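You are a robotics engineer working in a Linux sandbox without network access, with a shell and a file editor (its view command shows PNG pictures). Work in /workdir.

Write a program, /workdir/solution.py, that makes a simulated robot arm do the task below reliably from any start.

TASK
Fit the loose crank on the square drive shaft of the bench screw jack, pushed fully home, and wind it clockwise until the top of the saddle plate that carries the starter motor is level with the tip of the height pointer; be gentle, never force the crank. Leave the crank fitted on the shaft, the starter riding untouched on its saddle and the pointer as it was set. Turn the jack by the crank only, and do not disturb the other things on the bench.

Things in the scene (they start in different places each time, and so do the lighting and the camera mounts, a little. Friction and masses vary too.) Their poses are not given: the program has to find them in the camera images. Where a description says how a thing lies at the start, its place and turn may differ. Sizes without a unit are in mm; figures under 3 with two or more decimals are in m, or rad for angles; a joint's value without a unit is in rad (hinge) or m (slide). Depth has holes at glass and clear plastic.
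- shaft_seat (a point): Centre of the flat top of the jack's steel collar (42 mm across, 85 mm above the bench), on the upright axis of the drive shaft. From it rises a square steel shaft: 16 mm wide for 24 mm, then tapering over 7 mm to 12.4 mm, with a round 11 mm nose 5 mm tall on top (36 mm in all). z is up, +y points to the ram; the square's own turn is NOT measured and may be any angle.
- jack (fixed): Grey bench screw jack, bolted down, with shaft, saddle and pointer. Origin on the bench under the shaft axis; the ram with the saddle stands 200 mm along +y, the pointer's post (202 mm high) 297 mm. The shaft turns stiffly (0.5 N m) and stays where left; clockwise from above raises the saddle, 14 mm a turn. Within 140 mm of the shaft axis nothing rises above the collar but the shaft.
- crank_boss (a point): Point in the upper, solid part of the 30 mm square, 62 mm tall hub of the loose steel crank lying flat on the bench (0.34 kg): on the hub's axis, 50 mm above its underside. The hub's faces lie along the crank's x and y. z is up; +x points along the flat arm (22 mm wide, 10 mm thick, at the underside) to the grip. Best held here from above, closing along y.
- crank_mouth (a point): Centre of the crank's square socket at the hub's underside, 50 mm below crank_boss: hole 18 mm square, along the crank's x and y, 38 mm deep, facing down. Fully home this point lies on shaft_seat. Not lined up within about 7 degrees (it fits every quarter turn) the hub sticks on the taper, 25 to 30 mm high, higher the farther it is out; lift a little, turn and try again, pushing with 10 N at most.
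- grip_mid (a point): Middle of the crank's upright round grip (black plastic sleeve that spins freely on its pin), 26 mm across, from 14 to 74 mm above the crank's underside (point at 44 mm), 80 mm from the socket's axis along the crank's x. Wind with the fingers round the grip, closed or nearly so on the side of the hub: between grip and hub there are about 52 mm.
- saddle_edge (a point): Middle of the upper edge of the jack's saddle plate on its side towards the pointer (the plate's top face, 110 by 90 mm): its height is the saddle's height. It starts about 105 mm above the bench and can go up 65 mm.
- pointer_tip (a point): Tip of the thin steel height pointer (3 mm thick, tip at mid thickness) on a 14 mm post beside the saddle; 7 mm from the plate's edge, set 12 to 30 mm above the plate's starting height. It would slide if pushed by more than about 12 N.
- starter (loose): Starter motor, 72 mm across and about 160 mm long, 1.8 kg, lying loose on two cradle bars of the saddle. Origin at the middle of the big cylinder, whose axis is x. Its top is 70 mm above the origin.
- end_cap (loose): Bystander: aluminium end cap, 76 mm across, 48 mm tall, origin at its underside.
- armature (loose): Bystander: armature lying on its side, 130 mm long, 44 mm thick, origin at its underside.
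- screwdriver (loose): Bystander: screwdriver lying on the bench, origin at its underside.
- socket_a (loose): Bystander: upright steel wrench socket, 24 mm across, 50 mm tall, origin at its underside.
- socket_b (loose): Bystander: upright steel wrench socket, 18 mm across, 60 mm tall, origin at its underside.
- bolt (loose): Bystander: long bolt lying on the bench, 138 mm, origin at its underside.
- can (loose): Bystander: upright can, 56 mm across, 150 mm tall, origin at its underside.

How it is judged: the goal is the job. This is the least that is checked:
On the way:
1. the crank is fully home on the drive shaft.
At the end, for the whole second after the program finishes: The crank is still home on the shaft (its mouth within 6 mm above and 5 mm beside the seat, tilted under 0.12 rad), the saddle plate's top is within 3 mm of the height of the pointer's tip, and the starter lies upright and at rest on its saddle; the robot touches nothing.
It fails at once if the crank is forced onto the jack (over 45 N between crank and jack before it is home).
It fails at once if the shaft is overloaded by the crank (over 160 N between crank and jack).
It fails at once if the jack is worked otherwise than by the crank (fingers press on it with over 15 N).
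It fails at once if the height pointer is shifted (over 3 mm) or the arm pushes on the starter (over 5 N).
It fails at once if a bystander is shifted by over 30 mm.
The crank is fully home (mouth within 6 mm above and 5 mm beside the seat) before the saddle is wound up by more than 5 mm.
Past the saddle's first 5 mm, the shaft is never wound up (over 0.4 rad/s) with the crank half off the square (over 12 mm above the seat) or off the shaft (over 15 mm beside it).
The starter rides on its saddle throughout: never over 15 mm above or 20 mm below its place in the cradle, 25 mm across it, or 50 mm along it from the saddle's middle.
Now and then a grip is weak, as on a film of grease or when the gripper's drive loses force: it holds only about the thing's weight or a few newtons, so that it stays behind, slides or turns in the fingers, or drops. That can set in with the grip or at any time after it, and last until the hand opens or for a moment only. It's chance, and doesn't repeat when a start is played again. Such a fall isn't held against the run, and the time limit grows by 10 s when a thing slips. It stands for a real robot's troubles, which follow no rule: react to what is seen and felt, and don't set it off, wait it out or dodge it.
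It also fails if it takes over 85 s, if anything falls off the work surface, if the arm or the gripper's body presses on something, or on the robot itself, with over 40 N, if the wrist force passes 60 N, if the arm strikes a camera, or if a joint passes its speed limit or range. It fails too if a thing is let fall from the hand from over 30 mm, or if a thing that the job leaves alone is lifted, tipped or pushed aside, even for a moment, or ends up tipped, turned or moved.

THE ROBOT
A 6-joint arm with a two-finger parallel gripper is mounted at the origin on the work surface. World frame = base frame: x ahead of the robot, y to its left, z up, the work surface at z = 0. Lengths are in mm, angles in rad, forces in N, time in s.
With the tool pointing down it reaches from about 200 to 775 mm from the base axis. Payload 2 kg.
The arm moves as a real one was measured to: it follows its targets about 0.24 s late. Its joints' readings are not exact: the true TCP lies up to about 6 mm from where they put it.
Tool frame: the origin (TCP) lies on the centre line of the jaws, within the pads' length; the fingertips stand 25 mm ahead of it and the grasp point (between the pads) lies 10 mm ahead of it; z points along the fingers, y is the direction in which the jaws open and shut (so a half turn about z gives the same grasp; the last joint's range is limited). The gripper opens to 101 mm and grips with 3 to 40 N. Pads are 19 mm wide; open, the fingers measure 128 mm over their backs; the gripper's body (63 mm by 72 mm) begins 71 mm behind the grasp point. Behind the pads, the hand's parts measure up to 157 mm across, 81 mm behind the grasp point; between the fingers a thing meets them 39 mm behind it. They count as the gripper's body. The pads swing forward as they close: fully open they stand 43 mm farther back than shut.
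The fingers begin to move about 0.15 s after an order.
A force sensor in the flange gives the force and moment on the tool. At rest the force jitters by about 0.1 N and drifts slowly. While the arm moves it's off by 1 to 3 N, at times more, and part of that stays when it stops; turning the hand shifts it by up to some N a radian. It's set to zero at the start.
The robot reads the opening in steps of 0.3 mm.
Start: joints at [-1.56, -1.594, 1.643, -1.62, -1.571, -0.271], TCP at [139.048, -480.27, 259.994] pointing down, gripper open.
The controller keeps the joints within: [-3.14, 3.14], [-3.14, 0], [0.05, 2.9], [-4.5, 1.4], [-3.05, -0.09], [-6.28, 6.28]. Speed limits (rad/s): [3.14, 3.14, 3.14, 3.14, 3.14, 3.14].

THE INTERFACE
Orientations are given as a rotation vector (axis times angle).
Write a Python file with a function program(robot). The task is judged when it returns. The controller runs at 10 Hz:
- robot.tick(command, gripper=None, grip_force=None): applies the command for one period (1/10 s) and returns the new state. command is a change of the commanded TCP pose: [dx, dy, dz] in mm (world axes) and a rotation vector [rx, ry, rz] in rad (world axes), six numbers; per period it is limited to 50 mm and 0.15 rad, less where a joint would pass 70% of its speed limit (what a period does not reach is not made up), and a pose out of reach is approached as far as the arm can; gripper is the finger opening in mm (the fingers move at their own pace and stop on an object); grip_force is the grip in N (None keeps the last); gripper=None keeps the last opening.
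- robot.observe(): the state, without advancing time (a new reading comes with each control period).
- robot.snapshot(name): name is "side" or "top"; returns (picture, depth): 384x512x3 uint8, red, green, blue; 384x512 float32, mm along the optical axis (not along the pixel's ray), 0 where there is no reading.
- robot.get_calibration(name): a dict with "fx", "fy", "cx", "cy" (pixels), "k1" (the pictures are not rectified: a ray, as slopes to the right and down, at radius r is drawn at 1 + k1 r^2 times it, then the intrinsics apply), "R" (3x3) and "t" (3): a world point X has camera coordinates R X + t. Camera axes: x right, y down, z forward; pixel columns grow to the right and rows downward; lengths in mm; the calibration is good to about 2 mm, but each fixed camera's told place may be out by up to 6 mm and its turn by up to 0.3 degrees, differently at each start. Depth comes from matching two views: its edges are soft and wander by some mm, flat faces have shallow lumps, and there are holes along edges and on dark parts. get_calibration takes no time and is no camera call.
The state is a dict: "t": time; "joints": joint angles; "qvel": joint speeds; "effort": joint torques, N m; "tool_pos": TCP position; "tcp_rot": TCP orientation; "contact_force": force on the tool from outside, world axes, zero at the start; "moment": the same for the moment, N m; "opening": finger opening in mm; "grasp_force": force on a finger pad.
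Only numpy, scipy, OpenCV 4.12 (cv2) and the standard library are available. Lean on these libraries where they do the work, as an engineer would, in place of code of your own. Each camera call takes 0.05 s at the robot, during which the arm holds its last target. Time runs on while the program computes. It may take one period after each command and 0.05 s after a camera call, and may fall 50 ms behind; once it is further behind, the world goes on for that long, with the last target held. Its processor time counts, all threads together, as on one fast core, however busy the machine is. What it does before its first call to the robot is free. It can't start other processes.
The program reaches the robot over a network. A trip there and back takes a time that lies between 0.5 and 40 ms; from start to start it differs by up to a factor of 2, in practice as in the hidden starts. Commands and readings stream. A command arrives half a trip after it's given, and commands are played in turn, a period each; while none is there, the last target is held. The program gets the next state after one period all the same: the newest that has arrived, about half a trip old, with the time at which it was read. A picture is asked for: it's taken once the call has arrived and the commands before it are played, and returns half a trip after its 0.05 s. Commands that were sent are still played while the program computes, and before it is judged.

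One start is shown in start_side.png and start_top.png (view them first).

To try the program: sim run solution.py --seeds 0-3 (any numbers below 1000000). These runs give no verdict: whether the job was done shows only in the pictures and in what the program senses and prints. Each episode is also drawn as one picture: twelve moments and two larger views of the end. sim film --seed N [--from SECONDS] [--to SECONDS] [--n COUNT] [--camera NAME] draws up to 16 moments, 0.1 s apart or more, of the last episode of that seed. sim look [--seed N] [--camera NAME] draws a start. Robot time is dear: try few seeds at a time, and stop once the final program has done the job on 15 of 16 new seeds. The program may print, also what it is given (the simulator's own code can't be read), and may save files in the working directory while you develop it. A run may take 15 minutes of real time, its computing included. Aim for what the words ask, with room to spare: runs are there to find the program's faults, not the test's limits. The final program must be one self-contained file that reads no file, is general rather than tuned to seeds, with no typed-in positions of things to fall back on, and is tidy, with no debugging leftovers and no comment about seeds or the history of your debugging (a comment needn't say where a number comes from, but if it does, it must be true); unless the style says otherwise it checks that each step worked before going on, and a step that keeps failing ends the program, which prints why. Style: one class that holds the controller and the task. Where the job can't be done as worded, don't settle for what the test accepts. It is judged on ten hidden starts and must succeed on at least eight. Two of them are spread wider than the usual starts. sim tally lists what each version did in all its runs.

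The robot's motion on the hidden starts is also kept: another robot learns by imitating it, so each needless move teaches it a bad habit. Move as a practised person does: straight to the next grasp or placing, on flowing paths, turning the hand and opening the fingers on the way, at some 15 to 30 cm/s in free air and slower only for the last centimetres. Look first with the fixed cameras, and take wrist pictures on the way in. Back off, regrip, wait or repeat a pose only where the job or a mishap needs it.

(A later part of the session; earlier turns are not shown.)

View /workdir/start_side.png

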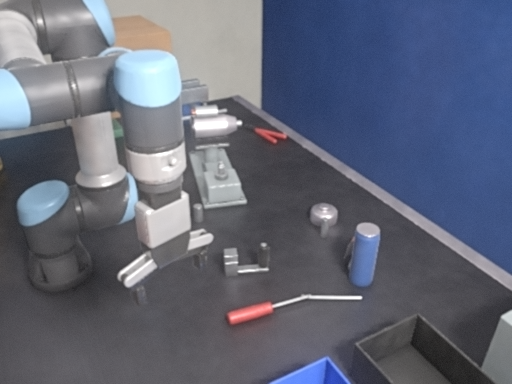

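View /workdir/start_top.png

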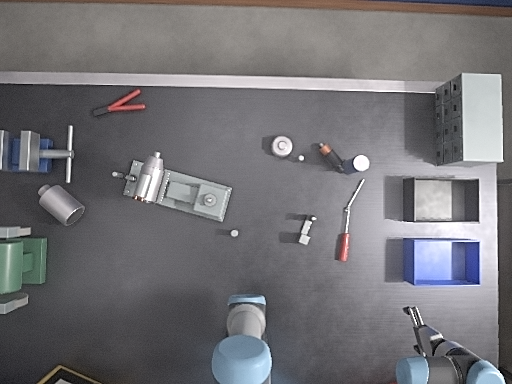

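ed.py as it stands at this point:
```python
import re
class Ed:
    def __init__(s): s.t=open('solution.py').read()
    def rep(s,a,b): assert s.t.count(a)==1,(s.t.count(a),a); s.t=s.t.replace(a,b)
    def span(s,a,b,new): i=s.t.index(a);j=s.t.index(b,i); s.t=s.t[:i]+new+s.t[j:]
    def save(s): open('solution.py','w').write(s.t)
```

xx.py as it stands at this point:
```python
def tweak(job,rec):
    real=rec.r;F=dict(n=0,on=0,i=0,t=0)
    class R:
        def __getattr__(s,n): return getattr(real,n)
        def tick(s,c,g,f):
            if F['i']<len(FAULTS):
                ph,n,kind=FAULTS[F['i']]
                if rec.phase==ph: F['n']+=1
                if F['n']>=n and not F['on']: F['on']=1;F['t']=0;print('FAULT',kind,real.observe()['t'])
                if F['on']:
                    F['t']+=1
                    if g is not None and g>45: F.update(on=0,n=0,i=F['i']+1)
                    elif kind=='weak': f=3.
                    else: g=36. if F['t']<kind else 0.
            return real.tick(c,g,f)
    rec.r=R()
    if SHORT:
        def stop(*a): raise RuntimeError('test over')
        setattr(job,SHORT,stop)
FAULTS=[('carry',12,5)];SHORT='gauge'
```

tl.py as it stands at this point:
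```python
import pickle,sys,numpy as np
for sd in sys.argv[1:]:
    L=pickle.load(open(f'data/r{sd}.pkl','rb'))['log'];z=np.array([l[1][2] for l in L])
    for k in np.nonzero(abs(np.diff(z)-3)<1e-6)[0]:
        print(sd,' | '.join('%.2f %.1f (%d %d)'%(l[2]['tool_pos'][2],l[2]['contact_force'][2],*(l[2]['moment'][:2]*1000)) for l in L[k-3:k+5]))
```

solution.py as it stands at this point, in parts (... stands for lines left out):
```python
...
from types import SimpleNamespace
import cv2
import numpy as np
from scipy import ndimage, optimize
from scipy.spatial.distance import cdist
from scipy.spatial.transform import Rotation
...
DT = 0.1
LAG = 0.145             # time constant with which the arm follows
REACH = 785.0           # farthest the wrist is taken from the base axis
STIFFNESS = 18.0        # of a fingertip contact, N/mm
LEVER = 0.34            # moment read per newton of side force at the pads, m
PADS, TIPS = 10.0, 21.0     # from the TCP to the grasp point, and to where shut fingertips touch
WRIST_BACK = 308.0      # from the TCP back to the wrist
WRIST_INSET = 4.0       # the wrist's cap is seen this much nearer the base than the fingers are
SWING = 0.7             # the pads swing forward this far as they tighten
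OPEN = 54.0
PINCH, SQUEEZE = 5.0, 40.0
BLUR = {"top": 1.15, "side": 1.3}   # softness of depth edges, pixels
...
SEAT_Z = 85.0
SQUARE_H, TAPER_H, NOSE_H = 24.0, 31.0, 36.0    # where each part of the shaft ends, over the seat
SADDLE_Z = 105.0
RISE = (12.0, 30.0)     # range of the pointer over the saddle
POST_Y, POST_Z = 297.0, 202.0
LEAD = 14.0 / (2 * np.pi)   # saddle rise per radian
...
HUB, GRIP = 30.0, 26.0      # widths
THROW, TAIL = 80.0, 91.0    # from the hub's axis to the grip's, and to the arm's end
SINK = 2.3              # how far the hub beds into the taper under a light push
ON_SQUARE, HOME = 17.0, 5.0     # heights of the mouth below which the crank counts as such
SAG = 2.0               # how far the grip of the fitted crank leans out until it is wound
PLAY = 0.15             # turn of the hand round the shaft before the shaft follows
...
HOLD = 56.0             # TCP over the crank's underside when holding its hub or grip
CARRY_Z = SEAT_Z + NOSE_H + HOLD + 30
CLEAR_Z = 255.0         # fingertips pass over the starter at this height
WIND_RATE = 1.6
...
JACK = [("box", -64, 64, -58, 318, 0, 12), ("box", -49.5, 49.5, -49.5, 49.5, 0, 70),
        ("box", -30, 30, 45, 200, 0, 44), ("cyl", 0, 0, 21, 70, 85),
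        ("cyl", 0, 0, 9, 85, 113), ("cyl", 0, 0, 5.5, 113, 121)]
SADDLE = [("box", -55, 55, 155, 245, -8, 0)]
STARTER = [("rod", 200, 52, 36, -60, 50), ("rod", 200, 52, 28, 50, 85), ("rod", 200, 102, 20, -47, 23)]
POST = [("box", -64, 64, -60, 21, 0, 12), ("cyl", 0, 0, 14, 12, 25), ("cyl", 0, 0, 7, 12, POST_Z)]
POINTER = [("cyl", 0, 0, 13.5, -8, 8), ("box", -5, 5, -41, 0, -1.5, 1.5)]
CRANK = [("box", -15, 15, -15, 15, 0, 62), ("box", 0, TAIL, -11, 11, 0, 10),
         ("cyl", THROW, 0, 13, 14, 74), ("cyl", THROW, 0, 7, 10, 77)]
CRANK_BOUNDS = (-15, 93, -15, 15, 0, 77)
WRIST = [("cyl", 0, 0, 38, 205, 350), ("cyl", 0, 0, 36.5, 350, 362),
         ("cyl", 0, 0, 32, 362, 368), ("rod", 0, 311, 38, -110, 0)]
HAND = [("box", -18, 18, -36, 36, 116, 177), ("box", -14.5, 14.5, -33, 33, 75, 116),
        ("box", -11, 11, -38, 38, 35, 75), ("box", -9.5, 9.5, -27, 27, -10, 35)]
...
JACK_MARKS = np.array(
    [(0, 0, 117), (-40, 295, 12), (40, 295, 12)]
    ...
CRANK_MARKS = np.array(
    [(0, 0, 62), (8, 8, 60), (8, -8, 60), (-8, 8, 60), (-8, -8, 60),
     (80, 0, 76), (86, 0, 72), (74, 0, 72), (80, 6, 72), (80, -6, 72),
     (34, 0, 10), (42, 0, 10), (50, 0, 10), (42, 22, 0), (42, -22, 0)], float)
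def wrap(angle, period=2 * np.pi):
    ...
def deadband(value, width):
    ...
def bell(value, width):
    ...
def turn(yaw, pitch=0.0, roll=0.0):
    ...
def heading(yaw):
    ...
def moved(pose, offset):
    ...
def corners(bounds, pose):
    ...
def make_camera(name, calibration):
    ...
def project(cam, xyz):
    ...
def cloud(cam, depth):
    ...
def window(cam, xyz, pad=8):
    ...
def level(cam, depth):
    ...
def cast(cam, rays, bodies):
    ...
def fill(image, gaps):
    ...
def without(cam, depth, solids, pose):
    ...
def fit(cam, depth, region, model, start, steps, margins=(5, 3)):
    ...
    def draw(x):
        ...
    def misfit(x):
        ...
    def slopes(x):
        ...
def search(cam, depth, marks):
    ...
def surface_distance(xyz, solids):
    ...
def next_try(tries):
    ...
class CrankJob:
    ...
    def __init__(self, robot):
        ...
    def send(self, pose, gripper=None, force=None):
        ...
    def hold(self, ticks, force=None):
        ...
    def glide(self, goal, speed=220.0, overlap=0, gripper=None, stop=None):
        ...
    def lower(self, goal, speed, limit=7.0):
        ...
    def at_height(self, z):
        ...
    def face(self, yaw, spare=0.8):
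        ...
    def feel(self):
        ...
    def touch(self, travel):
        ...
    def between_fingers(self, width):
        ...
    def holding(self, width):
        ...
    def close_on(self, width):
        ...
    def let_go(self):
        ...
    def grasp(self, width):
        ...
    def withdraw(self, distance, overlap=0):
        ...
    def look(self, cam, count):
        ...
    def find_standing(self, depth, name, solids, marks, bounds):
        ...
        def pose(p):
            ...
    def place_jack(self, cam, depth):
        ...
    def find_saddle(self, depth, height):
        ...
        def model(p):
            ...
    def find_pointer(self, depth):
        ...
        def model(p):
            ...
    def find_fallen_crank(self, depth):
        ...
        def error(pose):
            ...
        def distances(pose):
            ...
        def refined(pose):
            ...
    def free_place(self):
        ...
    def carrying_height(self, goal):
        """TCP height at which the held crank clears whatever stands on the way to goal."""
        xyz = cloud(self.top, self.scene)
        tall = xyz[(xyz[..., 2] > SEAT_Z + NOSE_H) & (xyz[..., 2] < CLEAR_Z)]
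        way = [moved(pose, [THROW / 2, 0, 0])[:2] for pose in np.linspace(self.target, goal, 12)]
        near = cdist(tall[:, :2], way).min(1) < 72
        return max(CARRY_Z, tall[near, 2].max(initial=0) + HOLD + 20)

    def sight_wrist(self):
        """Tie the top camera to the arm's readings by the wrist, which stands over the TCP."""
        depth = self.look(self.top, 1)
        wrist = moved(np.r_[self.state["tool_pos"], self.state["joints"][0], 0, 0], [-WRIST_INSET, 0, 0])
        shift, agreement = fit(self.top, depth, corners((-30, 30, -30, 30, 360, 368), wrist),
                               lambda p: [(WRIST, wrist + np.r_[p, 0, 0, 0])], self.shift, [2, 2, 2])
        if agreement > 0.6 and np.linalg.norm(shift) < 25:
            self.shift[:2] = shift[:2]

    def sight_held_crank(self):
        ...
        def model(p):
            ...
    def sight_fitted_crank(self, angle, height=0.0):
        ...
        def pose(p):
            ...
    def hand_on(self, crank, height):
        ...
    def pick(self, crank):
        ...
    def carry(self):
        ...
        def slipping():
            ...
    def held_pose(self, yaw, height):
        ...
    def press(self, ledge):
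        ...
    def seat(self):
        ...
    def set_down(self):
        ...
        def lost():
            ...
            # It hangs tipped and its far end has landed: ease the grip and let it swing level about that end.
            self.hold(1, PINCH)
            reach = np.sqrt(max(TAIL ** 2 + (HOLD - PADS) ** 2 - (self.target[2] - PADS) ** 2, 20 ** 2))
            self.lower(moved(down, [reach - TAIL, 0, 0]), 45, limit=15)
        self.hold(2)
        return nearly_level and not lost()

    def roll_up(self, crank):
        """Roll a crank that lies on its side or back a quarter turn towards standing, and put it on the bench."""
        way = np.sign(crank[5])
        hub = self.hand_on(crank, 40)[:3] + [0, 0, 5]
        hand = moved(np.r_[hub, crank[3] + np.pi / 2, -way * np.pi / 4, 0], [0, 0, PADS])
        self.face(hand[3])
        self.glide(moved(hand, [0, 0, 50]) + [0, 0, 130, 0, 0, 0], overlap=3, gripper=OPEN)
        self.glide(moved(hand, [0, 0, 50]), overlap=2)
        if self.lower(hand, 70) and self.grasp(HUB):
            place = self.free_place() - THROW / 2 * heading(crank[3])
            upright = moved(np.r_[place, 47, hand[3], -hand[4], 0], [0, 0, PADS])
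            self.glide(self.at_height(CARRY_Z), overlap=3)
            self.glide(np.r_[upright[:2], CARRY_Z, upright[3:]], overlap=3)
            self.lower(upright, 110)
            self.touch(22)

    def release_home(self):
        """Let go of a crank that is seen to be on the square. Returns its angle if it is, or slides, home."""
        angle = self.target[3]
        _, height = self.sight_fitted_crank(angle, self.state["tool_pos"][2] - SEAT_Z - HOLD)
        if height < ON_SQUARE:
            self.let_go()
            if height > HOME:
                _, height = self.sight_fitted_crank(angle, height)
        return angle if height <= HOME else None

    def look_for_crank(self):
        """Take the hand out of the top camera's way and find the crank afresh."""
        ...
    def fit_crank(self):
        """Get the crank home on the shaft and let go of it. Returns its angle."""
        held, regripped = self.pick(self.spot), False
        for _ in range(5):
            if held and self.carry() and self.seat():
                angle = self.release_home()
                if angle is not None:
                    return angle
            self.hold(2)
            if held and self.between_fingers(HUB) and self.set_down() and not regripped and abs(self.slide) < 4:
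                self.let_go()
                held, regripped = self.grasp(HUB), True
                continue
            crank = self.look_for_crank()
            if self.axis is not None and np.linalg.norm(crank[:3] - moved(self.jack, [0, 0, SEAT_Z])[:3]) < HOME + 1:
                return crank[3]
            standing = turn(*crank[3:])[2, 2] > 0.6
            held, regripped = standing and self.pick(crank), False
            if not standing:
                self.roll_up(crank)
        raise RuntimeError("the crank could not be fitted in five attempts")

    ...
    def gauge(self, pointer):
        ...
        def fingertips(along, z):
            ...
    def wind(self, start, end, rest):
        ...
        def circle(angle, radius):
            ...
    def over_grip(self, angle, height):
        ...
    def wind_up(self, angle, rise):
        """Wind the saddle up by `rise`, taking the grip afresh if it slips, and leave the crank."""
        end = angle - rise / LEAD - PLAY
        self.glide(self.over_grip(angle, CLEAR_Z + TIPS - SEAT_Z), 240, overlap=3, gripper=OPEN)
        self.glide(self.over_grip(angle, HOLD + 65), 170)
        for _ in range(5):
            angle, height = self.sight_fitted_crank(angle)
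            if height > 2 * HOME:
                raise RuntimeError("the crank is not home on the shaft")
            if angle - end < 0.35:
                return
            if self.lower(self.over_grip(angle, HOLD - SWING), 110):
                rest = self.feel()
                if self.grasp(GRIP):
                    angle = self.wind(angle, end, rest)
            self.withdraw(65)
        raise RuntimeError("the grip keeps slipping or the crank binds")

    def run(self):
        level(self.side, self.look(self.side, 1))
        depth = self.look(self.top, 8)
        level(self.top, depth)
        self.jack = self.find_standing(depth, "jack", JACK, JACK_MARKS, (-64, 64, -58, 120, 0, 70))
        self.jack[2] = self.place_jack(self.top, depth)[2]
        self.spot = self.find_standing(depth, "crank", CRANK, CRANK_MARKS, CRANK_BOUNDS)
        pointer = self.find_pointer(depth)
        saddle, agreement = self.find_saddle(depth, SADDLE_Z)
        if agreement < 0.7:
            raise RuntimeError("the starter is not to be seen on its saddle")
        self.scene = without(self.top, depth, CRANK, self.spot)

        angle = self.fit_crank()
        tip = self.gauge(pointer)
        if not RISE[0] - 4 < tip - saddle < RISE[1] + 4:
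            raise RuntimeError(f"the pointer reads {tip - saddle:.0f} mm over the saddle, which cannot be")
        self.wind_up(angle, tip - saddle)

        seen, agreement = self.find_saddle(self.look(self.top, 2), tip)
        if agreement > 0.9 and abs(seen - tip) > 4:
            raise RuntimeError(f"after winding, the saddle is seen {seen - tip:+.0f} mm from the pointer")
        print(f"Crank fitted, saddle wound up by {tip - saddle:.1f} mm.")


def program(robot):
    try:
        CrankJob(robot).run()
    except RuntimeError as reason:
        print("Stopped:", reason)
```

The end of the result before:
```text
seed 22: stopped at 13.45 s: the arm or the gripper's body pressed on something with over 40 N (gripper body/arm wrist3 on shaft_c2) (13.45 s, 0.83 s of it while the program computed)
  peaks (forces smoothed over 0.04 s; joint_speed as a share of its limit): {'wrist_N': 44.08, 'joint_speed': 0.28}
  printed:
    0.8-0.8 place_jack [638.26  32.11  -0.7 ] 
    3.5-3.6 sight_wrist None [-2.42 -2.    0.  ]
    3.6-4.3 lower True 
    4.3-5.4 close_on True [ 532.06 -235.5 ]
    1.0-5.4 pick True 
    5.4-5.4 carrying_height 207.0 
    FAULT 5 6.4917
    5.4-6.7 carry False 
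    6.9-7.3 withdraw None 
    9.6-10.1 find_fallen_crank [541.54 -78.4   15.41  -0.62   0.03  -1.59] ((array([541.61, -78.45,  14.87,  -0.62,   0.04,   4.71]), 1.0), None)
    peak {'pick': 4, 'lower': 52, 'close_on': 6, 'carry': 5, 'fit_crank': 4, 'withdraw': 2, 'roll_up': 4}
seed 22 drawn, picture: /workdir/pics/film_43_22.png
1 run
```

```bash
cd /workdir && cat > edit13.py <<'E'
from ed import Ed
e=Ed()
e.rep('''    def sight_wrist(self):''','''    def room_to_lean(self, place, direction):
        """Whether the hand, reaching for the bench at this place, can lean half over towards this direction."""
        along, across, z = ((cloud(self.top, self.scene) - [*place, 0]) @ turn(direction)).T
        return not np.any((0 < along) & (along < 250) & (abs(across) < 75) & (z > np.maximum(along - 45, 20)))

    def sight_wrist(self):''')
e.span('    def roll_up','    def release_home','''    def roll_up(self, crank):
        """Roll a crank that lies on its side or back a quarter turn towards standing, on a clear patch of bench.

        Where the hand has no room to lean for that, the crank is only moved there.
        """
        way = np.sign(crank[5])
        hub = self.hand_on(crank, 40)[:3] + [0, 0, 5]
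        lean = way * np.pi / 4 * self.room_to_lean(hub[:2], crank[3] - way * np.pi / 2)
        hand = moved(np.r_[hub, crank[3] + np.pi / 2, -lean, 0], [0, 0, PADS])
        self.face(hand[3])
        self.glide(moved(hand, [0, 0, 50]) + [0, 0, 130, 0, 0, 0], overlap=3, gripper=OPEN)
        self.glide(moved(hand, [0, 0, 50]), overlap=2)
        if self.lower(hand, 70) and self.grasp(HUB):
            place = self.free_place() - THROW / 2 * heading(crank[3])
            down = moved(np.r_[place, 47 if lean else 27, hand[3], lean, 0], [0, 0, PADS])
            self.glide(self.at_height(CARRY_Z), overlap=3)
            self.glide(np.r_[down[:2], CARRY_Z, down[3:]], overlap=3)
            if self.lower(down, 110):
                self.touch(22)

''')
e.save()
E
python3 edit13.py; . fn.sh; f 22 "[('carry',12,5)]" gauge
```

```text
seed 22: ran (55.04 s, 1.94 s of it while the program computed)
  peaks (forces smoothed over 0.04 s; joint_speed as a share of its limit): {'wrist_N': 12.3, 'joint_speed': 0.6}
  printed:
    0.8-0.8 place_jack [638.26  32.11  -0.7 ] 
    3.5-3.6 sight_wrist None [-2.42 -2.    0.  ]
    3.6-4.3 lower True 
    4.3-5.4 close_on True [ 532.06 -235.5 ]
    1.0-5.4 pick True 
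    5.4-5.4 carrying_height 207.0 
    FAULT 5 6.4917
    5.4-6.7 carry False 
    6.9-7.3 withdraw None 
    9.6-10.1 find_fallen_crank [541.54 -78.4   15.41  -0.62   0.03  -1.59] ((array([541.61, -78.45,  14.87,  -0.62,   0.04,   4.71]), 1.0), None)
    10.1-10.1 room_to_lean False 
    12.8-13.7 lower True 
    13.7-14.8 close_on True [566.12 -43.08]
    14.8-14.8 free_place [ 527.01 -124.54] 
    15.8-17.5 lower True 
    17.5-19.7 touch 30.752602287908367 
    10.1-19.7 roll_up None 
    19.9-20.4 withdraw None 
    23.1-23.7 find_fallen_crank [ 468.33 -138.55   15.9    -0.62    0.05   -1.58] ((array([ 468.39, -138.6 ,   15.59,   -0.62,    0.04,   -1.57]), 1.0), None)
    23.7-23.7 room_to_lean True 
    26.2-27.1 lower True 
    27.1-28.2 close_on True [498.4  -97.84]
    28.2-28.2 free_place [ 498.29 -102.06] 
    30.5-32.1 lower True 
    32.1-35.7 touch 42.620817683258934 
    23.7-35.7 roll_up None 
    35.9-36.4 withdraw None 
    39.0-39.4 find_fallen_crank [470.76 -77.52  -1.65  -0.65  -0.03  -0.02] ((array([472.11, -78.67,  -2.5 ,  -0.65,  -0.06,  -0.02]), 1.0), None)
    41.8-41.9 sight_wrist None [-1.38 -3.22  0.  ]
    41.9-42.6 lower True 
    42.6-43.7 close_on True [472.14 -74.3 ]
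    39.4-43.7 pick True 
    43.7-43.7 carrying_height 207.0 
    45.6-45.6 sight_wrist None [-3.48 -4.51  0.  ]
    45.8-45.8 place_jack [636.56  34.27  -2.25] 
    45.6-45.9 sight_held_crank True ((array([-1.44, -0.02]), 0.94), array([641.23,  35.02]))
    43.7-45.9 carry True 
    45.9-46.6 lower True 
    46.6-53.1 press -1.1067224099429325 (array([641.81,  35.38]), -38)
    45.9-53.2 seat True 
    53.2-53.4 sight_fitted_crank (-0.5720379884058122, -0.6448060365571585) ((array([-0.57, -0.64]), 0.99), array([641.81,  35.38]))
    53.2-53.7 release_home -0.6633020284415032 
    1.0-53.7 fit_crank -0.6633020284415032 
    STOPPED test over
    peak {'pick': 4, 'lower': 5, 'close_on': 6, 'carry': 5, 'fit_crank': 11, 'withdraw': 11, 'roll_up': 6, 'touch': 5, 'press': 4, 'seat': 7, 'release_home': 1}
seed 22 drawn, picture: /workdir/pics/film_44_22.png
1 run
```

```bash
cd /workdir && cat > edit14.py <<'E'
from ed import Ed
e=Ed()
e.rep('''                    return angle
            self.hold(2)
''','''                    return angle
            print("The crank is not home yet: it slipped, fell or stuck. Taking it afresh.")
            self.hold(2)
''')
e.rep('''        for _ in range(5):
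            angle, height = self''','''        for attempt in range(5):
            angle, height = self''')
e.rep('''            if self.lower(self.over_grip(angle, HOLD - SWING)''','''            if attempt:
                print("Winding was cut short. Taking the grip afresh.")
            if self.lower(self.over_grip(angle, HOLD - SWING)''')
e.span('''        if agreement > 0.9 and abs(seen''','''

def program''','''        check = f"is seen {seen - tip:+.1f} mm from the pointer" if agreement > 0.9 else "is hidden by the arm"
        if agreement > 0.9 and abs(seen - tip) > 3:
            raise RuntimeError(f"after winding, the saddle {check}")
        print(f"Crank fitted. The saddle was wound up by {tip - saddle:.1f} mm and {check}.")
''')
e.rep('''        regripped and''','''        regripped and''') if False else None
e.save()
E
python3 edit14.py; python3 -m pyflakes solution.py; awk 'length>120' solution.py; python3 - <<'E'
import ast,re
t=open('/workdir/solution.py').read()
for n in sorted(set(re.findall(r'\b[A-Z_]{3,}\b',t))|set(re.findall(r'def (\w+)',t))):
    if len(re.findall(r'\b'+n+r'\b',t))<2: print('once',n)
E
cat > a20.py <<'E'
import pickle,solution
from solution import *
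L=[];_f=fit
def f2(*a,**k): r=_f(*a,**k);L.append(round(float(r[1]),2));return r
solution.fit=f2
class Fake:
    def __init__(s,d): s.d=d
    def get_calibration(s,n): return s.d['cal'][n]
    def observe(s): return s.d['pics'][0][4]
    def snapshot(s,n): p=s.q.pop(0);return p[2],p[3]
for sd in range(23):
    d=pickle.load(open(f'data/r{sd}.pkl','rb'));r=Fake(d);j=CrankJob(r);r.q=[p for p in d['pics'] if p[1]=='top'][:6];D=j.look(j.top,6);level(j.top,D);L.clear()
    j.jack=j.find_standing(D,'',JACK,JACK_MARKS,(-64,64,-58,120,0,70));j.spot=j.find_standing(D,'',CRANK,CRANK_MARKS,CRANK_BOUNDS);j.find_pointer(D);j.find_saddle(D,105)
    j.scene=without(j.top,D,CRANK,j.spot);j.target=j.spot
    print(sd,L,round(search(j.top,D,JACK_MARKS)[1],1),j.carrying_height(np.r_[j.jack[:3],np.clip(j.spot[3],-.7,-.3),0,0]))
E
python3 a20.py; sed -n '/fitting the crank$/,$p' solution.py
```

```text
once INTER_AREA
once __init__
once program
0 [0.99, 1.0, 1.0, 1.0] 1.0 207.0
1 [0.99, 1.0, 1.0, 1.0] 2.7 207.0
2 [0.99, 1.0, 1.0, 1.0] 1.0 207.0
3 [1.0, 1.0, 1.0, 1.0] 1.5 207.0
4 [0.99, 0.96, 0.92, 0.78, 0.86, 1.0, 0.99] 1.4 207.0
5 [1.0, 1.0, 1.0, 1.0] 1.9 207.0
6 [1.0, 1.0, 0.99, 1.0] 1.2 207.0
7 [1.0, 1.0, 1.0, 1.0] 1.0 207.0
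8 [1.0, 1.0, 1.0, 1.0] 1.1 207.0
9 [1.0, 1.0, 0.99, 1.0] 1.5 207.0
10 [0.99, 1.0, 1.0, 1.0] 1.6 207.0
11 [0.99, 1.0, 1.0, 0.99] 1.3 207.0
12 [0.98, 1.0, 1.0, 1.0] 2.7 207.0
13 [1.0, 1.0, 1.0, 1.0] 1.2 207.0
14 [1.0, 1.0, 0.99, 1.0] 1.9 207.0
15 [0.99, 1.0, 0.99, 0.99] 1.1 207.0
16 [1.0, 1.0, 1.0, 1.0] 1.2 207.0
17 [1.0, 1.0, 1.0, 0.99] 1.3 207.0
18 [0.99, 1.0, 0.96, 1.0] 1.7 207.0
19 [0.98, 1.0, 1.0, 1.0] 1.4 207.0
20 [1.0, 1.0, 1.0, 1.0] 1.5 207.0
21 [1.0, 1.0, 1.0, 1.0] 1.0 207.0
22 [1.0, 1.0, 1.0, 1.0] 1.5 207.0
    # ------------------------------------------------------ fitting the crank

    def hand_on(self, crank, height):
        """Hand pose on the hub's axis, this far from the underside of a crank that the top camera sees."""
        return moved(crank, [0, 0, height]) - np.r_[self.shift, 0, 0, 0]

    def pick(self, crank):
        self.face(crank[3], spare=3.0)
        self.glide(self.hand_on(crank, max(205 - crank[2], 130)), 250, overlap=4, gripper=OPEN)
        self.glide(self.hand_on(crank, 110), 160)
        if not crank[4:].any():
            self.sight_wrist()
        return self.lower(self.hand_on(crank, HOLD - SWING), 110) and self.grasp(HUB)

    def carry(self):
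        """Bring the crank over the shaft, broadside to the side camera. False if it slips on the way."""
        def slipping():
            return not self.holding(HUB)

        sight = self.jack[:2] - self.side.eye[:2]
        swing = wrap(np.arctan2(sight[1], sight[0]) - np.pi / 2 - self.target[3], np.pi)
        over = np.r_[self.jack[:2] - self.shift[:2], CARRY_Z, self.target[3] + deadband(swing, 0.2), 0, 0]
        over[2] = self.carrying_height(over)
        crowded = over[2] > CARRY_Z or np.linalg.norm(over[:2] - self.target[:2]) < 120
        if not (self.glide(self.at_height(over[2]), overlap=0 if crowded else 4, stop=slipping)
                and self.glide(over, stop=slipping)):
            return False
        self.hold(3)
        self.sight_wrist()
        return self.sight_held_crank() and not slipping()

    def held_pose(self, yaw, height):
        """Hand pose that puts the held crank's mouth on the shaft's axis, this high over the seat."""
        return moved(np.r_[self.axis, SEAT_Z + height, yaw, 0, 0], [-self.slide, 0, HOLD])

    def press(self, ledge):
        """Lower the crank with a light push, giving way sideways, until it stops. Returns the mouth's height.

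        If it lands higher than `ledge` it is beside the hole, and is slid in a widening circle.
        While the shaft's nose steadies the crank, a weak grip will do to get it on the square.
        """
        yaw, rest, rest_twist = self.target[3], self.feel(), self.state["moment"][2]
        stalled, spiral = [], 0.0
        for tick in range(150):
            force = self.feel() - rest
            push, side = force[2], np.linalg.norm(force[:2])
            height = self.state["tool_pos"][2] - SEAT_Z - HOLD
            stalled = stalled + [height] if push > 3 else []
            steady = self.holding(HUB) or (self.between_fingers(HUB) and SQUARE_H / 2 < height < NOSE_H - 2)
            if not steady or spiral > 22:
                break
            if push < 1.5 and side < 0.25:      # clear of the shaft: follow the sensor's drift
                rest[2] += push * max(1 / (tick + 1), 0.1)
            # Aiming only a little below the hand bounds the push; least where flat faces may meet.
            lead = np.interp(height, [2, 5, 10, 20, 23, 29.5, 31.5], [1.0, 2.2, 5.0, 5.0, 2.4, 2.4, 1.3])
            goal = height - np.interp(push, [0.5, 4.5, 8], [lead, 0.25, -0.4])
            if push < 1.5:
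                goal = min(goal, self.target[2] - SEAT_Z - HOLD)
            searching = height > ledge and push > 2.3
            self.axis += force[:2] * min(0.16 * deadband(side, 4 if searching else 0.3), 0.5) / max(side, 0.3)
            if searching:
                before = np.sqrt(spiral) * heading(spiral)
                spiral += 0.7 / np.sqrt(spiral + 1.5)
                self.axis += 1.3 * (np.sqrt(spiral) * heading(spiral) - before)
                goal += 0.2
            else:
                wait = 1 if height < 1.5 else 3 if side < 1.5 or height < 3 else 7
                if len(stalled) >= wait and stalled[-wait] - height < 0.1 * wait:
                    break
            if height < SQUARE_H:
                yaw += np.clip(deadband(self.state["moment"][2] - rest_twist, 0.025), -0.02, 0.02) * (push > 1)
            self.send(self.held_pose(yaw, goal))
        return height

    def seat(self):
        """Press the crank on the shaft; where it sticks on the taper, lift it, turn and try again.

        Returns True once it has gone down the square.
        """
        self.lower(self.held_pose(self.target[3], NOSE_H + 3), 55, limit=4)
        tries, ledge, sighted = [], TAPER_H + 2.5, self.axis.copy()
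        for _ in range(7):
            height = self.press(ledge)
            if not self.between_fingers(HUB) or height > TAPER_H + 2.5:
                return False
            if height < ON_SQUARE:
                self.send(self.held_pose(self.target[3], height + 0.2))
                if not self.holding(HUB):   # slack fingers tell nothing of where the shaft is
                    self.axis = sighted
                return True
            if height > TAPER_H - 1:
                ledge = height - 1
            tries.append((self.target[3], height))
            self.glide(self.held_pose(self.target[3], TAPER_H + 2), 60)
            twist = self.state["moment"][2]
            if not self.glide(self.held_pose(next_try(tries), TAPER_H + 1.5),
                              stop=lambda: abs(self.state["moment"][2] - twist) > 0.25):
                return False
        return False

    def set_down(self):
        """Stand a crank that has slipped on the bench. True if it came down level, its hub still in the fingers."""
        def lost():
            return not self.between_fingers(HUB)

        if self.target[2] > HOLD + 45:
            place = self.free_place()
            if self.target[2] < CARRY_Z - 10:
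                self.glide(self.at_height(CARRY_Z), overlap=1)
            if not (self.glide(np.r_[place, CARRY_Z + 10, self.target[3], 0, 0], overlap=2, stop=lost)
                    and self.glide(np.r_[place, 125, self.target[3], 0, 0], stop=lost)):
                return False
        down = self.at_height(HOLD - SWING)
        tipped = not self.lower(down, 35, limit=3)
        nearly_level = self.target[2] < HOLD + 8
        if tipped and not lost():
            # It hangs tipped and its far end has landed: ease the grip and let it swing level about that end.
            self.hold(1, PINCH)
            reach = np.sqrt(max(TAIL ** 2 + (HOLD - PADS) ** 2 - (self.target[2] - PADS) ** 2, 20 ** 2))
            self.lower(moved(down, [reach - TAIL, 0, 0]), 45, limit=15)
        self.hold(2)
        return nearly_level and not lost()

    def roll_up(self, crank):
        """Roll a crank that lies on its side or back a quarter turn towards standing, on a clear patch of bench.

        Where the hand has no room to lean for that, the crank is only moved there.
        """
        way = np.sign(crank[5])
        hub = self.hand_on(crank, 40)[:3] + [0, 0, 5]
        lean = way * np.pi / 4 * self.room_to_lean(hub[:2], crank[3] - way * np.pi / 2)
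        hand = moved(np.r_[hub, crank[3] + np.pi / 2, -lean, 0], [0, 0, PADS])
        self.face(hand[3])
        self.glide(moved(hand, [0, 0, 50]) + [0, 0, 130, 0, 0, 0], overlap=3, gripper=OPEN)
        self.glide(moved(hand, [0, 0, 50]), overlap=2)
        if self.lower(hand, 70) and self.grasp(HUB):
            place = self.free_place() - THROW / 2 * heading(crank[3])
            down = moved(np.r_[place, 47 if lean else 27, hand[3], lean, 0], [0, 0, PADS])
            self.glide(self.at_height(CARRY_Z), overlap=3)
            self.glide(np.r_[down[:2], CARRY_Z, down[3:]], overlap=3)
            if self.lower(down, 110):
                self.touch(22)

    def release_home(self):
        """Let go of a crank that is seen to be on the square. Returns its angle if it is, or slides, home."""
        angle = self.target[3]
        _, height = self.sight_fitted_crank(angle, self.state["tool_pos"][2] - SEAT_Z - HOLD)
        if height < ON_SQUARE:
            self.let_go()
            if height > HOME:
                _, height = self.sight_fitted_crank(angle, height)
        return angle if height <= HOME else None

    def look_for_crank(self):
        """Take the hand out of the top camera's way and find the crank afresh."""
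        self.withdraw(50, overlap=2)
        self.glide(self.at_height(self.start[2]), overlap=3)
        self.glide(np.r_[0.7 * self.start[:2] + 0.3 * self.spot[:2], self.start[2], self.target[3], 0, 0], 260)
        crank = self.find_fallen_crank(self.look(self.top, 4))
        if np.linalg.norm(crank[4:]) < 0.155:
            crank[4:] = 0
            crank[2] *= crank[2] > 5
        return crank

    def fit_crank(self):
        """Get the crank home on the shaft and let go of it. Returns its angle."""
        held, regripped = self.pick(self.spot), False
        for _ in range(5):
            if held and self.carry() and self.seat():
                angle = self.release_home()
                if angle is not None:
                    return angle
            print("The crank is not home yet: it slipped, fell or stuck. Taking it afresh.")
            self.hold(2)
            if held and self.between_fingers(HUB) and self.set_down() and not regripped and abs(self.slide) < 4:
                self.let_go()
                held, regripped = self.grasp(HUB), True
                continue
            crank = self.look_for_crank()
            if self.axis is not None and np.linalg.norm(crank[:3] - moved(self.jack, [0, 0, SEAT_Z])[:3]) < HOME + 1:
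                return crank[3]
            standing = turn(*crank[3:])[2, 2] > 0.6
            held, regripped = standing and self.pick(crank), False
            if not standing:
                self.roll_up(crank)
        raise RuntimeError("the crank could not be fitted in five attempts")

    # ----------------------------------------------------- gauging and winding

    def gauge(self, pointer):
        """Height of the pointer's tip, by a light touch on the top of its post and then on its blade."""
        yaw = pointer[3] + np.pi / 2
        leans = [lean for lean in np.linspace(0, 0.22, 12)
                 if np.linalg.norm(pointer[:2] - WRIST_BACK * np.sin(lean) * heading(yaw)) < REACH]
        if not leans:
            print("The pointer is out of reach; going by the camera's rougher reading of its height.")
            return pointer[2]

        def fingertips(along, z):
            """Hand pose with the fingertips' edge nearest the saddle this far beyond the post's axis, at height z."""
            edge = pointer[:2] - self.shift[:2] + along * heading(yaw)
            return moved(np.r_[edge, z, yaw, -leans[0], 0], [9.5, 0, TIPS])

        self.face(yaw)
        self.glide(self.at_height(CLEAR_Z + TIPS), overlap=3)
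        self.glide(fingertips(-4, CLEAR_Z - 10), 240, overlap=2, gripper=0.0)
        self.glide(fingertips(-4, POST_Z + 3), 70)
        post = self.touch(10)
        self.glide(fingertips(-4, POST_Z + 7), overlap=1)
        self.glide(fingertips(-41, POST_Z + 7), 150, overlap=1)
        if not self.lower(fingertips(-41, pointer[2] + 7), 90, limit=5):
            self.glide(self.at_height(self.target[2] + 3))
            self.hold(3)
        blade = self.touch(22)
        self.glide(fingertips(-41 - 60 * leans[0], CLEAR_Z), 180, overlap=1)
        if post is None or blade is None:
            raise RuntimeError("the fingertips did not find the pointer")
        return POST_Z - (post - blade) - 1.5

    def wind(self, start, end, rest):
        """Take the held grip round the shaft, giving way to what strains the crank. Returns the angle reached."""
        def circle(angle, radius):
            return np.r_[centre + radius * heading(angle), SEAT_Z + HOLD + lift, self.target[3:]]

        steps = np.convolve(np.ones(int(abs(end - start) / (WIND_RATE * DT)) + 1), np.hanning(10)[1:-1])
        steps = np.r_[steps * (end - start) / steps.sum(), 0, 0]
        centre, radius, lift, reached = self.axis - SAG * heading(start), THROW, 0.0, start
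        for angle, step in zip(start + np.cumsum(steps), steps):
            force = self.feel() - rest
            x, y = self.state["tool_pos"][:2] - centre
            reached += wrap(np.arctan2(y, x) - reached)
            if not self.holding(GRIP) or np.linalg.norm(force) > 35:
                self.send(circle(reached, radius))
                break
            strain = np.clip(force[:2] @ heading(reached), -20, 20)
            centre += 0.025 * strain * heading(reached)
            radius += 0.04 * strain
            lift = np.clip(lift + 0.02 * deadband(force[2] - 2, 1.5), -2, 4)
            lagging = np.hypot(1, LAG * step / DT)      # a lagging arm draws a smaller circle
            self.send(circle(angle, radius * lagging + 0.08 * strain))
        return reached

    def over_grip(self, angle, height):
        """Hand pose on the grip's axis with the jaws closing along its path, where the crank has play."""
        self.face(angle)
        return np.r_[self.axis + THROW * heading(angle), SEAT_Z + height, angle, 0, 0]

    def wind_up(self, angle, rise):
        """Wind the saddle up by `rise`, taking the grip afresh if it slips, and leave the crank."""
        end = angle - rise / LEAD - PLAY
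        self.glide(self.over_grip(angle, CLEAR_Z + TIPS - SEAT_Z), 240, overlap=3, gripper=OPEN)
        self.glide(self.over_grip(angle, HOLD + 65), 170)
        for attempt in range(5):
            angle, height = self.sight_fitted_crank(angle)
            if height > 2 * HOME:
                raise RuntimeError("the crank is not home on the shaft")
            if angle - end < 0.35:
                return
            if attempt:
                print("Winding was cut short. Taking the grip afresh.")
            if self.lower(self.over_grip(angle, HOLD - SWING), 110):
                rest = self.feel()
                if self.grasp(GRIP):
                    angle = self.wind(angle, end, rest)
            self.withdraw(65)
        raise RuntimeError("the grip keeps slipping or the crank binds")

    def run(self):
        level(self.side, self.look(self.side, 1))
        depth = self.look(self.top, 8)
        level(self.top, depth)
        self.jack = self.find_standing(depth, "jack", JACK, JACK_MARKS, (-64, 64, -58, 120, 0, 70))
        self.jack[2] = self.place_jack(self.top, depth)[2]
        self.spot = self.find_standing(depth, "crank", CRANK, CRANK_MARKS, CRANK_BOUNDS)
        pointer = self.find_pointer(depth)
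        saddle, agreement = self.find_saddle(depth, SADDLE_Z)
        if agreement < 0.7:
            raise RuntimeError("the starter is not to be seen on its saddle")
        self.scene = without(self.top, depth, CRANK, self.spot)

        angle = self.fit_crank()
        tip = self.gauge(pointer)
        if not RISE[0] - 4 < tip - saddle < RISE[1] + 4:
            raise RuntimeError(f"the pointer reads {tip - saddle:.0f} mm over the saddle, which cannot be")
        self.wind_up(angle, tip - saddle)

        seen, agreement = self.find_saddle(self.look(self.top, 2), tip)
        check = f"is seen {seen - tip:+.1f} mm from the pointer" if agreement > 0.9 else "is hidden by the arm"
        if agreement > 0.9 and abs(seen - tip) > 3:
            raise RuntimeError(f"after winding, the saddle {check}")
        print(f"Crank fitted. The saddle was wound up by {tip - saddle:.1f} mm and {check}.")


def program(robot):
    try:
        CrankJob(robot).run()
    except RuntimeError as reason:
        print("Stopped:", reason)
```

```bash
cd /workdir && sed -i 's/np.linalg.norm(force) > 35/np.linalg.norm(force) > 30/; s/crank\[2\] \*= crank\[2\] > 5/crank[2] = crank[2] if crank[2] > 5 else 0/; s/if np.linalg.norm(crank\[4:\]) < 0.155:/if np.linalg.norm(crank[4:]) < 0.155:       # upright, as near as the camera can tell/' solution.py && md5sum solution.py && sim run solution.py --seeds 100-103
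```

```text
37792c8a40f54f75626ce3f57c1eb4e0  solution.py
seed 100: ran (43.64 s, 0.46 s of it while the program computed)
  peaks (forces smoothed over 0.04 s; joint_speed as a share of its limit): {'wrist_N': 15.98, 'joint_speed': 0.52}
  printed:
    Crank fitted. The saddle was wound up by 19.0 mm and is seen -0.3 mm from the pointer.
seed 101: ran (65.48 s, 0.58 s of it while the program computed)
  peaks (forces smoothed over 0.04 s; joint_speed as a share of its limit): {'wrist_N': 21.94, 'joint_speed': 0.42}
  printed:
    The crank is not home yet: it slipped, fell or stuck. Taking it afresh.
    Crank fitted. The saddle was wound up by 17.2 mm and is seen +0.7 mm from the pointer.
seed 102: ran (39.77 s, 0.45 s of it while the program computed)
  peaks (forces smoothed over 0.04 s; joint_speed as a share of its limit): {'wrist_N': 11.89, 'joint_speed': 0.4}
  printed:
    Crank fitted. The saddle was wound up by 17.4 mm and is seen -0.7 mm from the pointer.
seed 103: ran (40.78 s, 0.5 s of it while the program computed)
  peaks (forces smoothed over 0.04 s; joint_speed as a share of its limit): {'wrist_N': 12.02, 'joint_speed': 0.56}
  printed:
    The crank is not home yet: it slipped, fell or stuck. Taking it afresh.
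    Crank fitted. The saddle was wound up by 21.0 mm and is hidden by the arm.
seed 100 drawn, picture: /workdir/pics/film_48_100.png
seed 101 drawn, picture: /workdir/pics/film_48_101.png
seed 102 drawn, picture: /workdir/pics/film_48_102.png
seed 103 drawn, picture: /workdir/pics/film_48_103.png
4 run
```

```bash
cd /workdir && md5sum solution.py; sim tally | tail -4; sim film --seed 101 --from 5 --to 42 --n 16 --camera side; sim film --seed 103 --from 4.5 --to 12 --n 12 --camera side
```

View /workdir/pics/film_48_101.png

```text
37792c8a40f54f75626ce3f57c1eb4e0  solution.py
version 23, run.py: 2 runs, on seeds 20-21; peak wrist force 21 N, highest fall 0 mm, largest shift of a thing to be left alone 0 mm
version 24, run.py: 1 runs, on seeds 22; peak wrist force 44 N, highest fall 114 mm, largest shift of a thing to be left alone 0 mm
version 25, run.py: 1 runs, on seeds 22; peak wrist force 12 N, highest fall 114 mm, largest shift of a thing to be left alone 0 mm
version 26, solution.py as it stands: 4 runs, on seeds 100-103; peak wrist force 22 N, highest fall 0 mm, largest shift of a thing to be left alone 0 mm
picture: /workdir/pics/part_5_101.png
picture: /workdir/pics/part_6_103.png
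```

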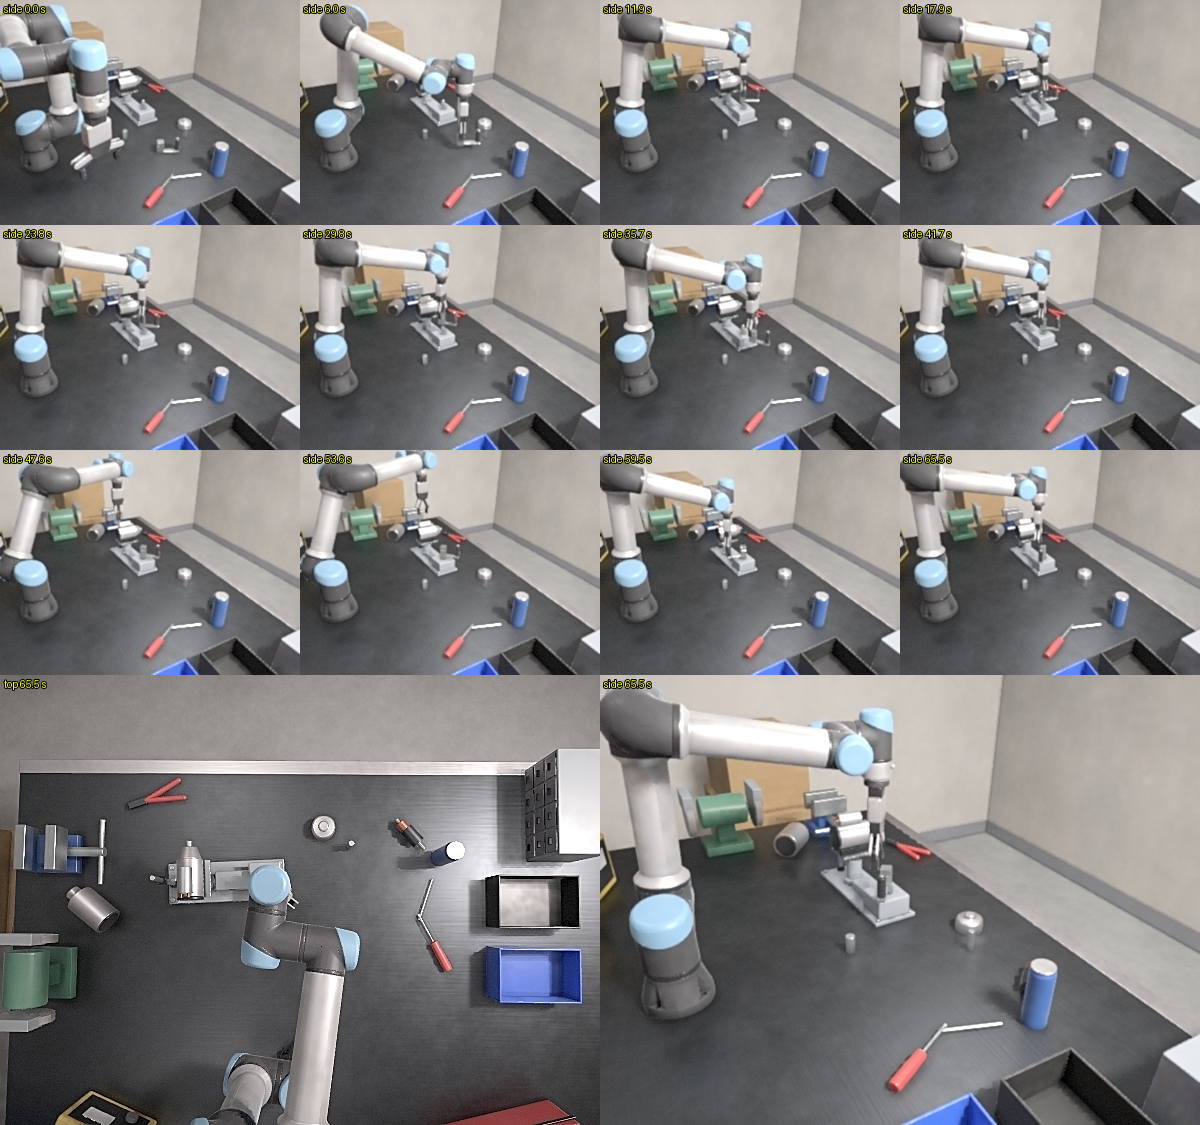

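```bash
cd /workdir && . fn.sh; f 101 "[]" gauge
```

View /workdir/pics/part_6_103.png

```text
seed 101: ran (19.37 s, 0.43 s of it while the program computed)
  peaks (forces smoothed over 0.04 s; joint_speed as a share of its limit): {'wrist_N': 5.72, 'joint_speed': 0.24}
  printed:
    0.7-0.7 place_jack [584.   122.99  -0.01] 
    3.5-3.5 sight_wrist None [0.99 2.53 0.  ]
    3.5-4.2 lower True 
    4.2-5.3 close_on True [ 517.61 -192.22]
    1.0-5.3 pick True 
    5.3-5.3 carrying_height 207.0 
    7.8-7.9 sight_wrist None [0.04 1.38 0.  ]
    8.1-8.1 place_jack [577.35 118.67  -2.76] 
    7.9-8.2 sight_held_crank True ((array([-4.  , -0.03]), 0.96), array([583.94, 121.66]))
    5.3-8.2 carry True 
    8.2-8.9 lower True 
    8.9-12.7 press 23.083327037461743 (array([583.45, 120.15]), -23)
    13.5-17.5 press -0.47568061804577155 (array([583.26, 120.13]), -34)
    8.2-17.6 seat True 
    17.6-17.8 sight_fitted_crank (-0.5965667876721298, 0.8924160793366128) ((array([-0.6 ,  0.89]), 1.0), array([583.26, 120.13]))
    17.6-18.1 release_home -0.6000091318347777 
    1.0-18.1 fit_crank -0.6000091318347777 
    STOPPED test over
    peak {'pick': 4, 'lower': 5, 'close_on': 5, 'carry': 7, 'press': 5, 'seat': 8, 'release_home': 3}
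seed 101 drawn, picture: /workdir/pics/film_49_101.png
1 run
```

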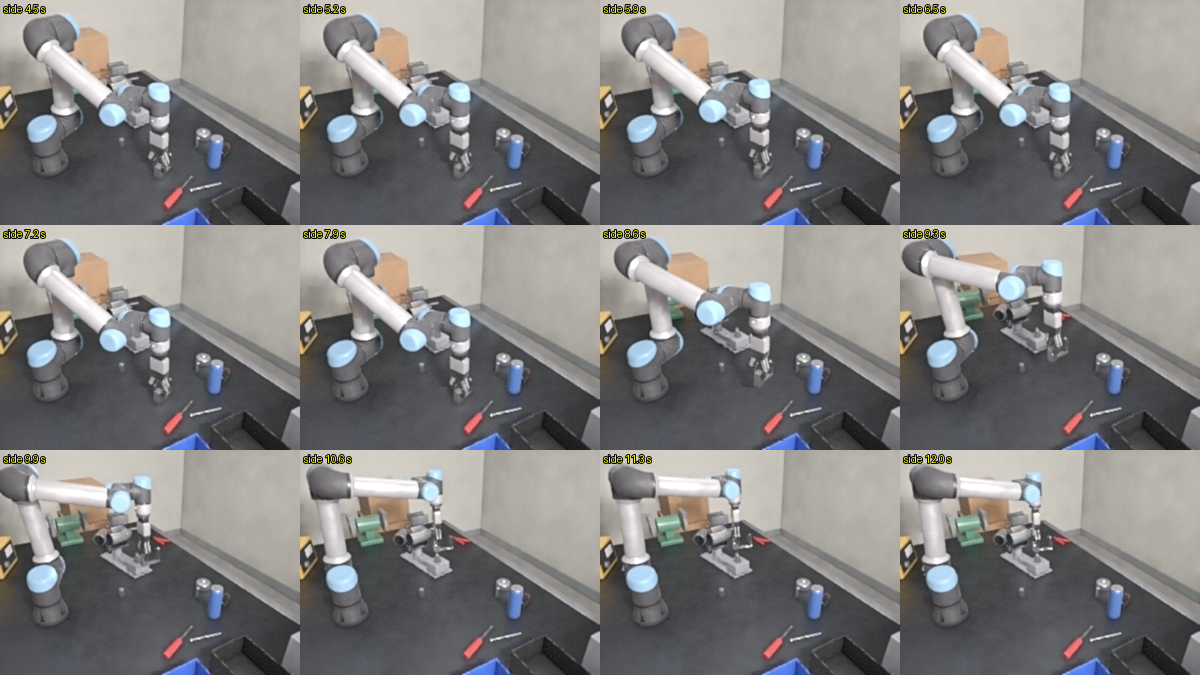

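```bash
cd /workdir && sim run solution.py --seeds 104-107
```

```text
seed 104: ran (46.23 s, 0.5 s of it while the program computed)
  peaks (forces smoothed over 0.04 s; joint_speed as a share of its limit): {'wrist_N': 13.76, 'joint_speed': 0.52}
  printed:
    Crank fitted. The saddle was wound up by 29.9 mm and is seen +0.3 mm from the pointer.
seed 105: ran (45.77 s, 0.47 s of it while the program computed)
  peaks (forces smoothed over 0.04 s; joint_speed as a share of its limit): {'wrist_N': 14.05, 'joint_speed': 0.51}
  printed:
    Crank fitted. The saddle was wound up by 18.7 mm and is seen -0.2 mm from the pointer.
seed 106: stopped at 85.00 s: out of time (85.0 s, 1.07 s of it while the program computed)
  peaks (forces smoothed over 0.04 s; joint_speed as a share of its limit): {'wrist_N': 23.88, 'joint_speed': 0.34}
  printed:
    The crank is not home yet: it slipped, fell or stuck. Taking it afresh.
    The crank is not home yet: it slipped, fell or stuck. Taking it afresh.
seed 107: ran (39.98 s, 0.42 s of it while the program computed)
  peaks (forces smoothed over 0.04 s; joint_speed as a share of its limit): {'wrist_N': 11.02, 'joint_speed': 0.36}
  printed:
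    Crank fitted. The saddle was wound up by 27.4 mm and is seen -0.2 mm from the pointer.
seed 104 drawn, picture: /workdir/pics/film_53_104.png
seed 105 drawn, picture: /workdir/pics/film_53_105.png
seed 106 drawn, picture: /workdir/pics/film_53_106.png
seed 107 drawn, picture: /workdir/pics/film_53_107.png
4 run
```

```bash
cd /workdir && cp pics/film_53_106.png pics/fail106.png; . fn.sh; f 106 "[]" set_down
```

View /workdir/pics/fail106.png

```text
seed 106: ran (26.62 s, 0.43 s of it while the program computed)
  peaks (forces smoothed over 0.04 s; joint_speed as a share of its limit): {'wrist_N': 12.11, 'joint_speed': 0.33}
  printed:
    0.7-0.7 place_jack [634.72 -40.84   0.  ] 
    2.8-2.8 sight_wrist None [-1.07 -2.57  0.  ]
    2.8-3.5 lower True 
    3.5-4.6 close_on True [ 381.45 -289.08]
    1.0-4.6 pick True 
    4.6-4.6 carrying_height 207.0 
    7.2-7.3 sight_wrist None [-1.16 -4.74  0.  ]
    7.5-7.5 place_jack [634.52 -31.3   -1.13] 
    7.3-7.6 sight_held_crank True ((array([-0.33,  0.01]), 0.91), array([634.72, -37.99]))
    4.6-7.6 carry True 
    7.6-8.3 lower True 
    8.3-11.0 press 28.888830990869877 (array([634.24, -37.89]), -46)
    12.4-13.3 press 29.039680789474545 (array([633.67, -37.74]), -90)
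    14.2-15.2 press 29.30956199681239 (array([632.72, -37.38]), -68)
    16.6-17.6 press 29.48929849133421 (array([631.86, -37.24]), -24)
    18.3-19.3 press 29.387379267931493 (array([631.36, -36.77]), -12)
    20.7-21.9 press 29.493653338462423 (array([631.42, -37.53]), -57)
    22.8-23.7 press 29.5606934307946 (array([630.01, -37.3 ]), -35)
    7.6-25.1 seat False 
    The crank is not home yet: it slipped, fell or stuck. Taking it afresh.
    STOPPED test over
    peak {'pick': 3, 'lower': 4, 'close_on': 4, 'carry': 5, 'press': 7, 'seat': 12, 'fit_crank': 12}
seed 106 drawn, picture: /workdir/pics/film_54_106.png
1 run
```

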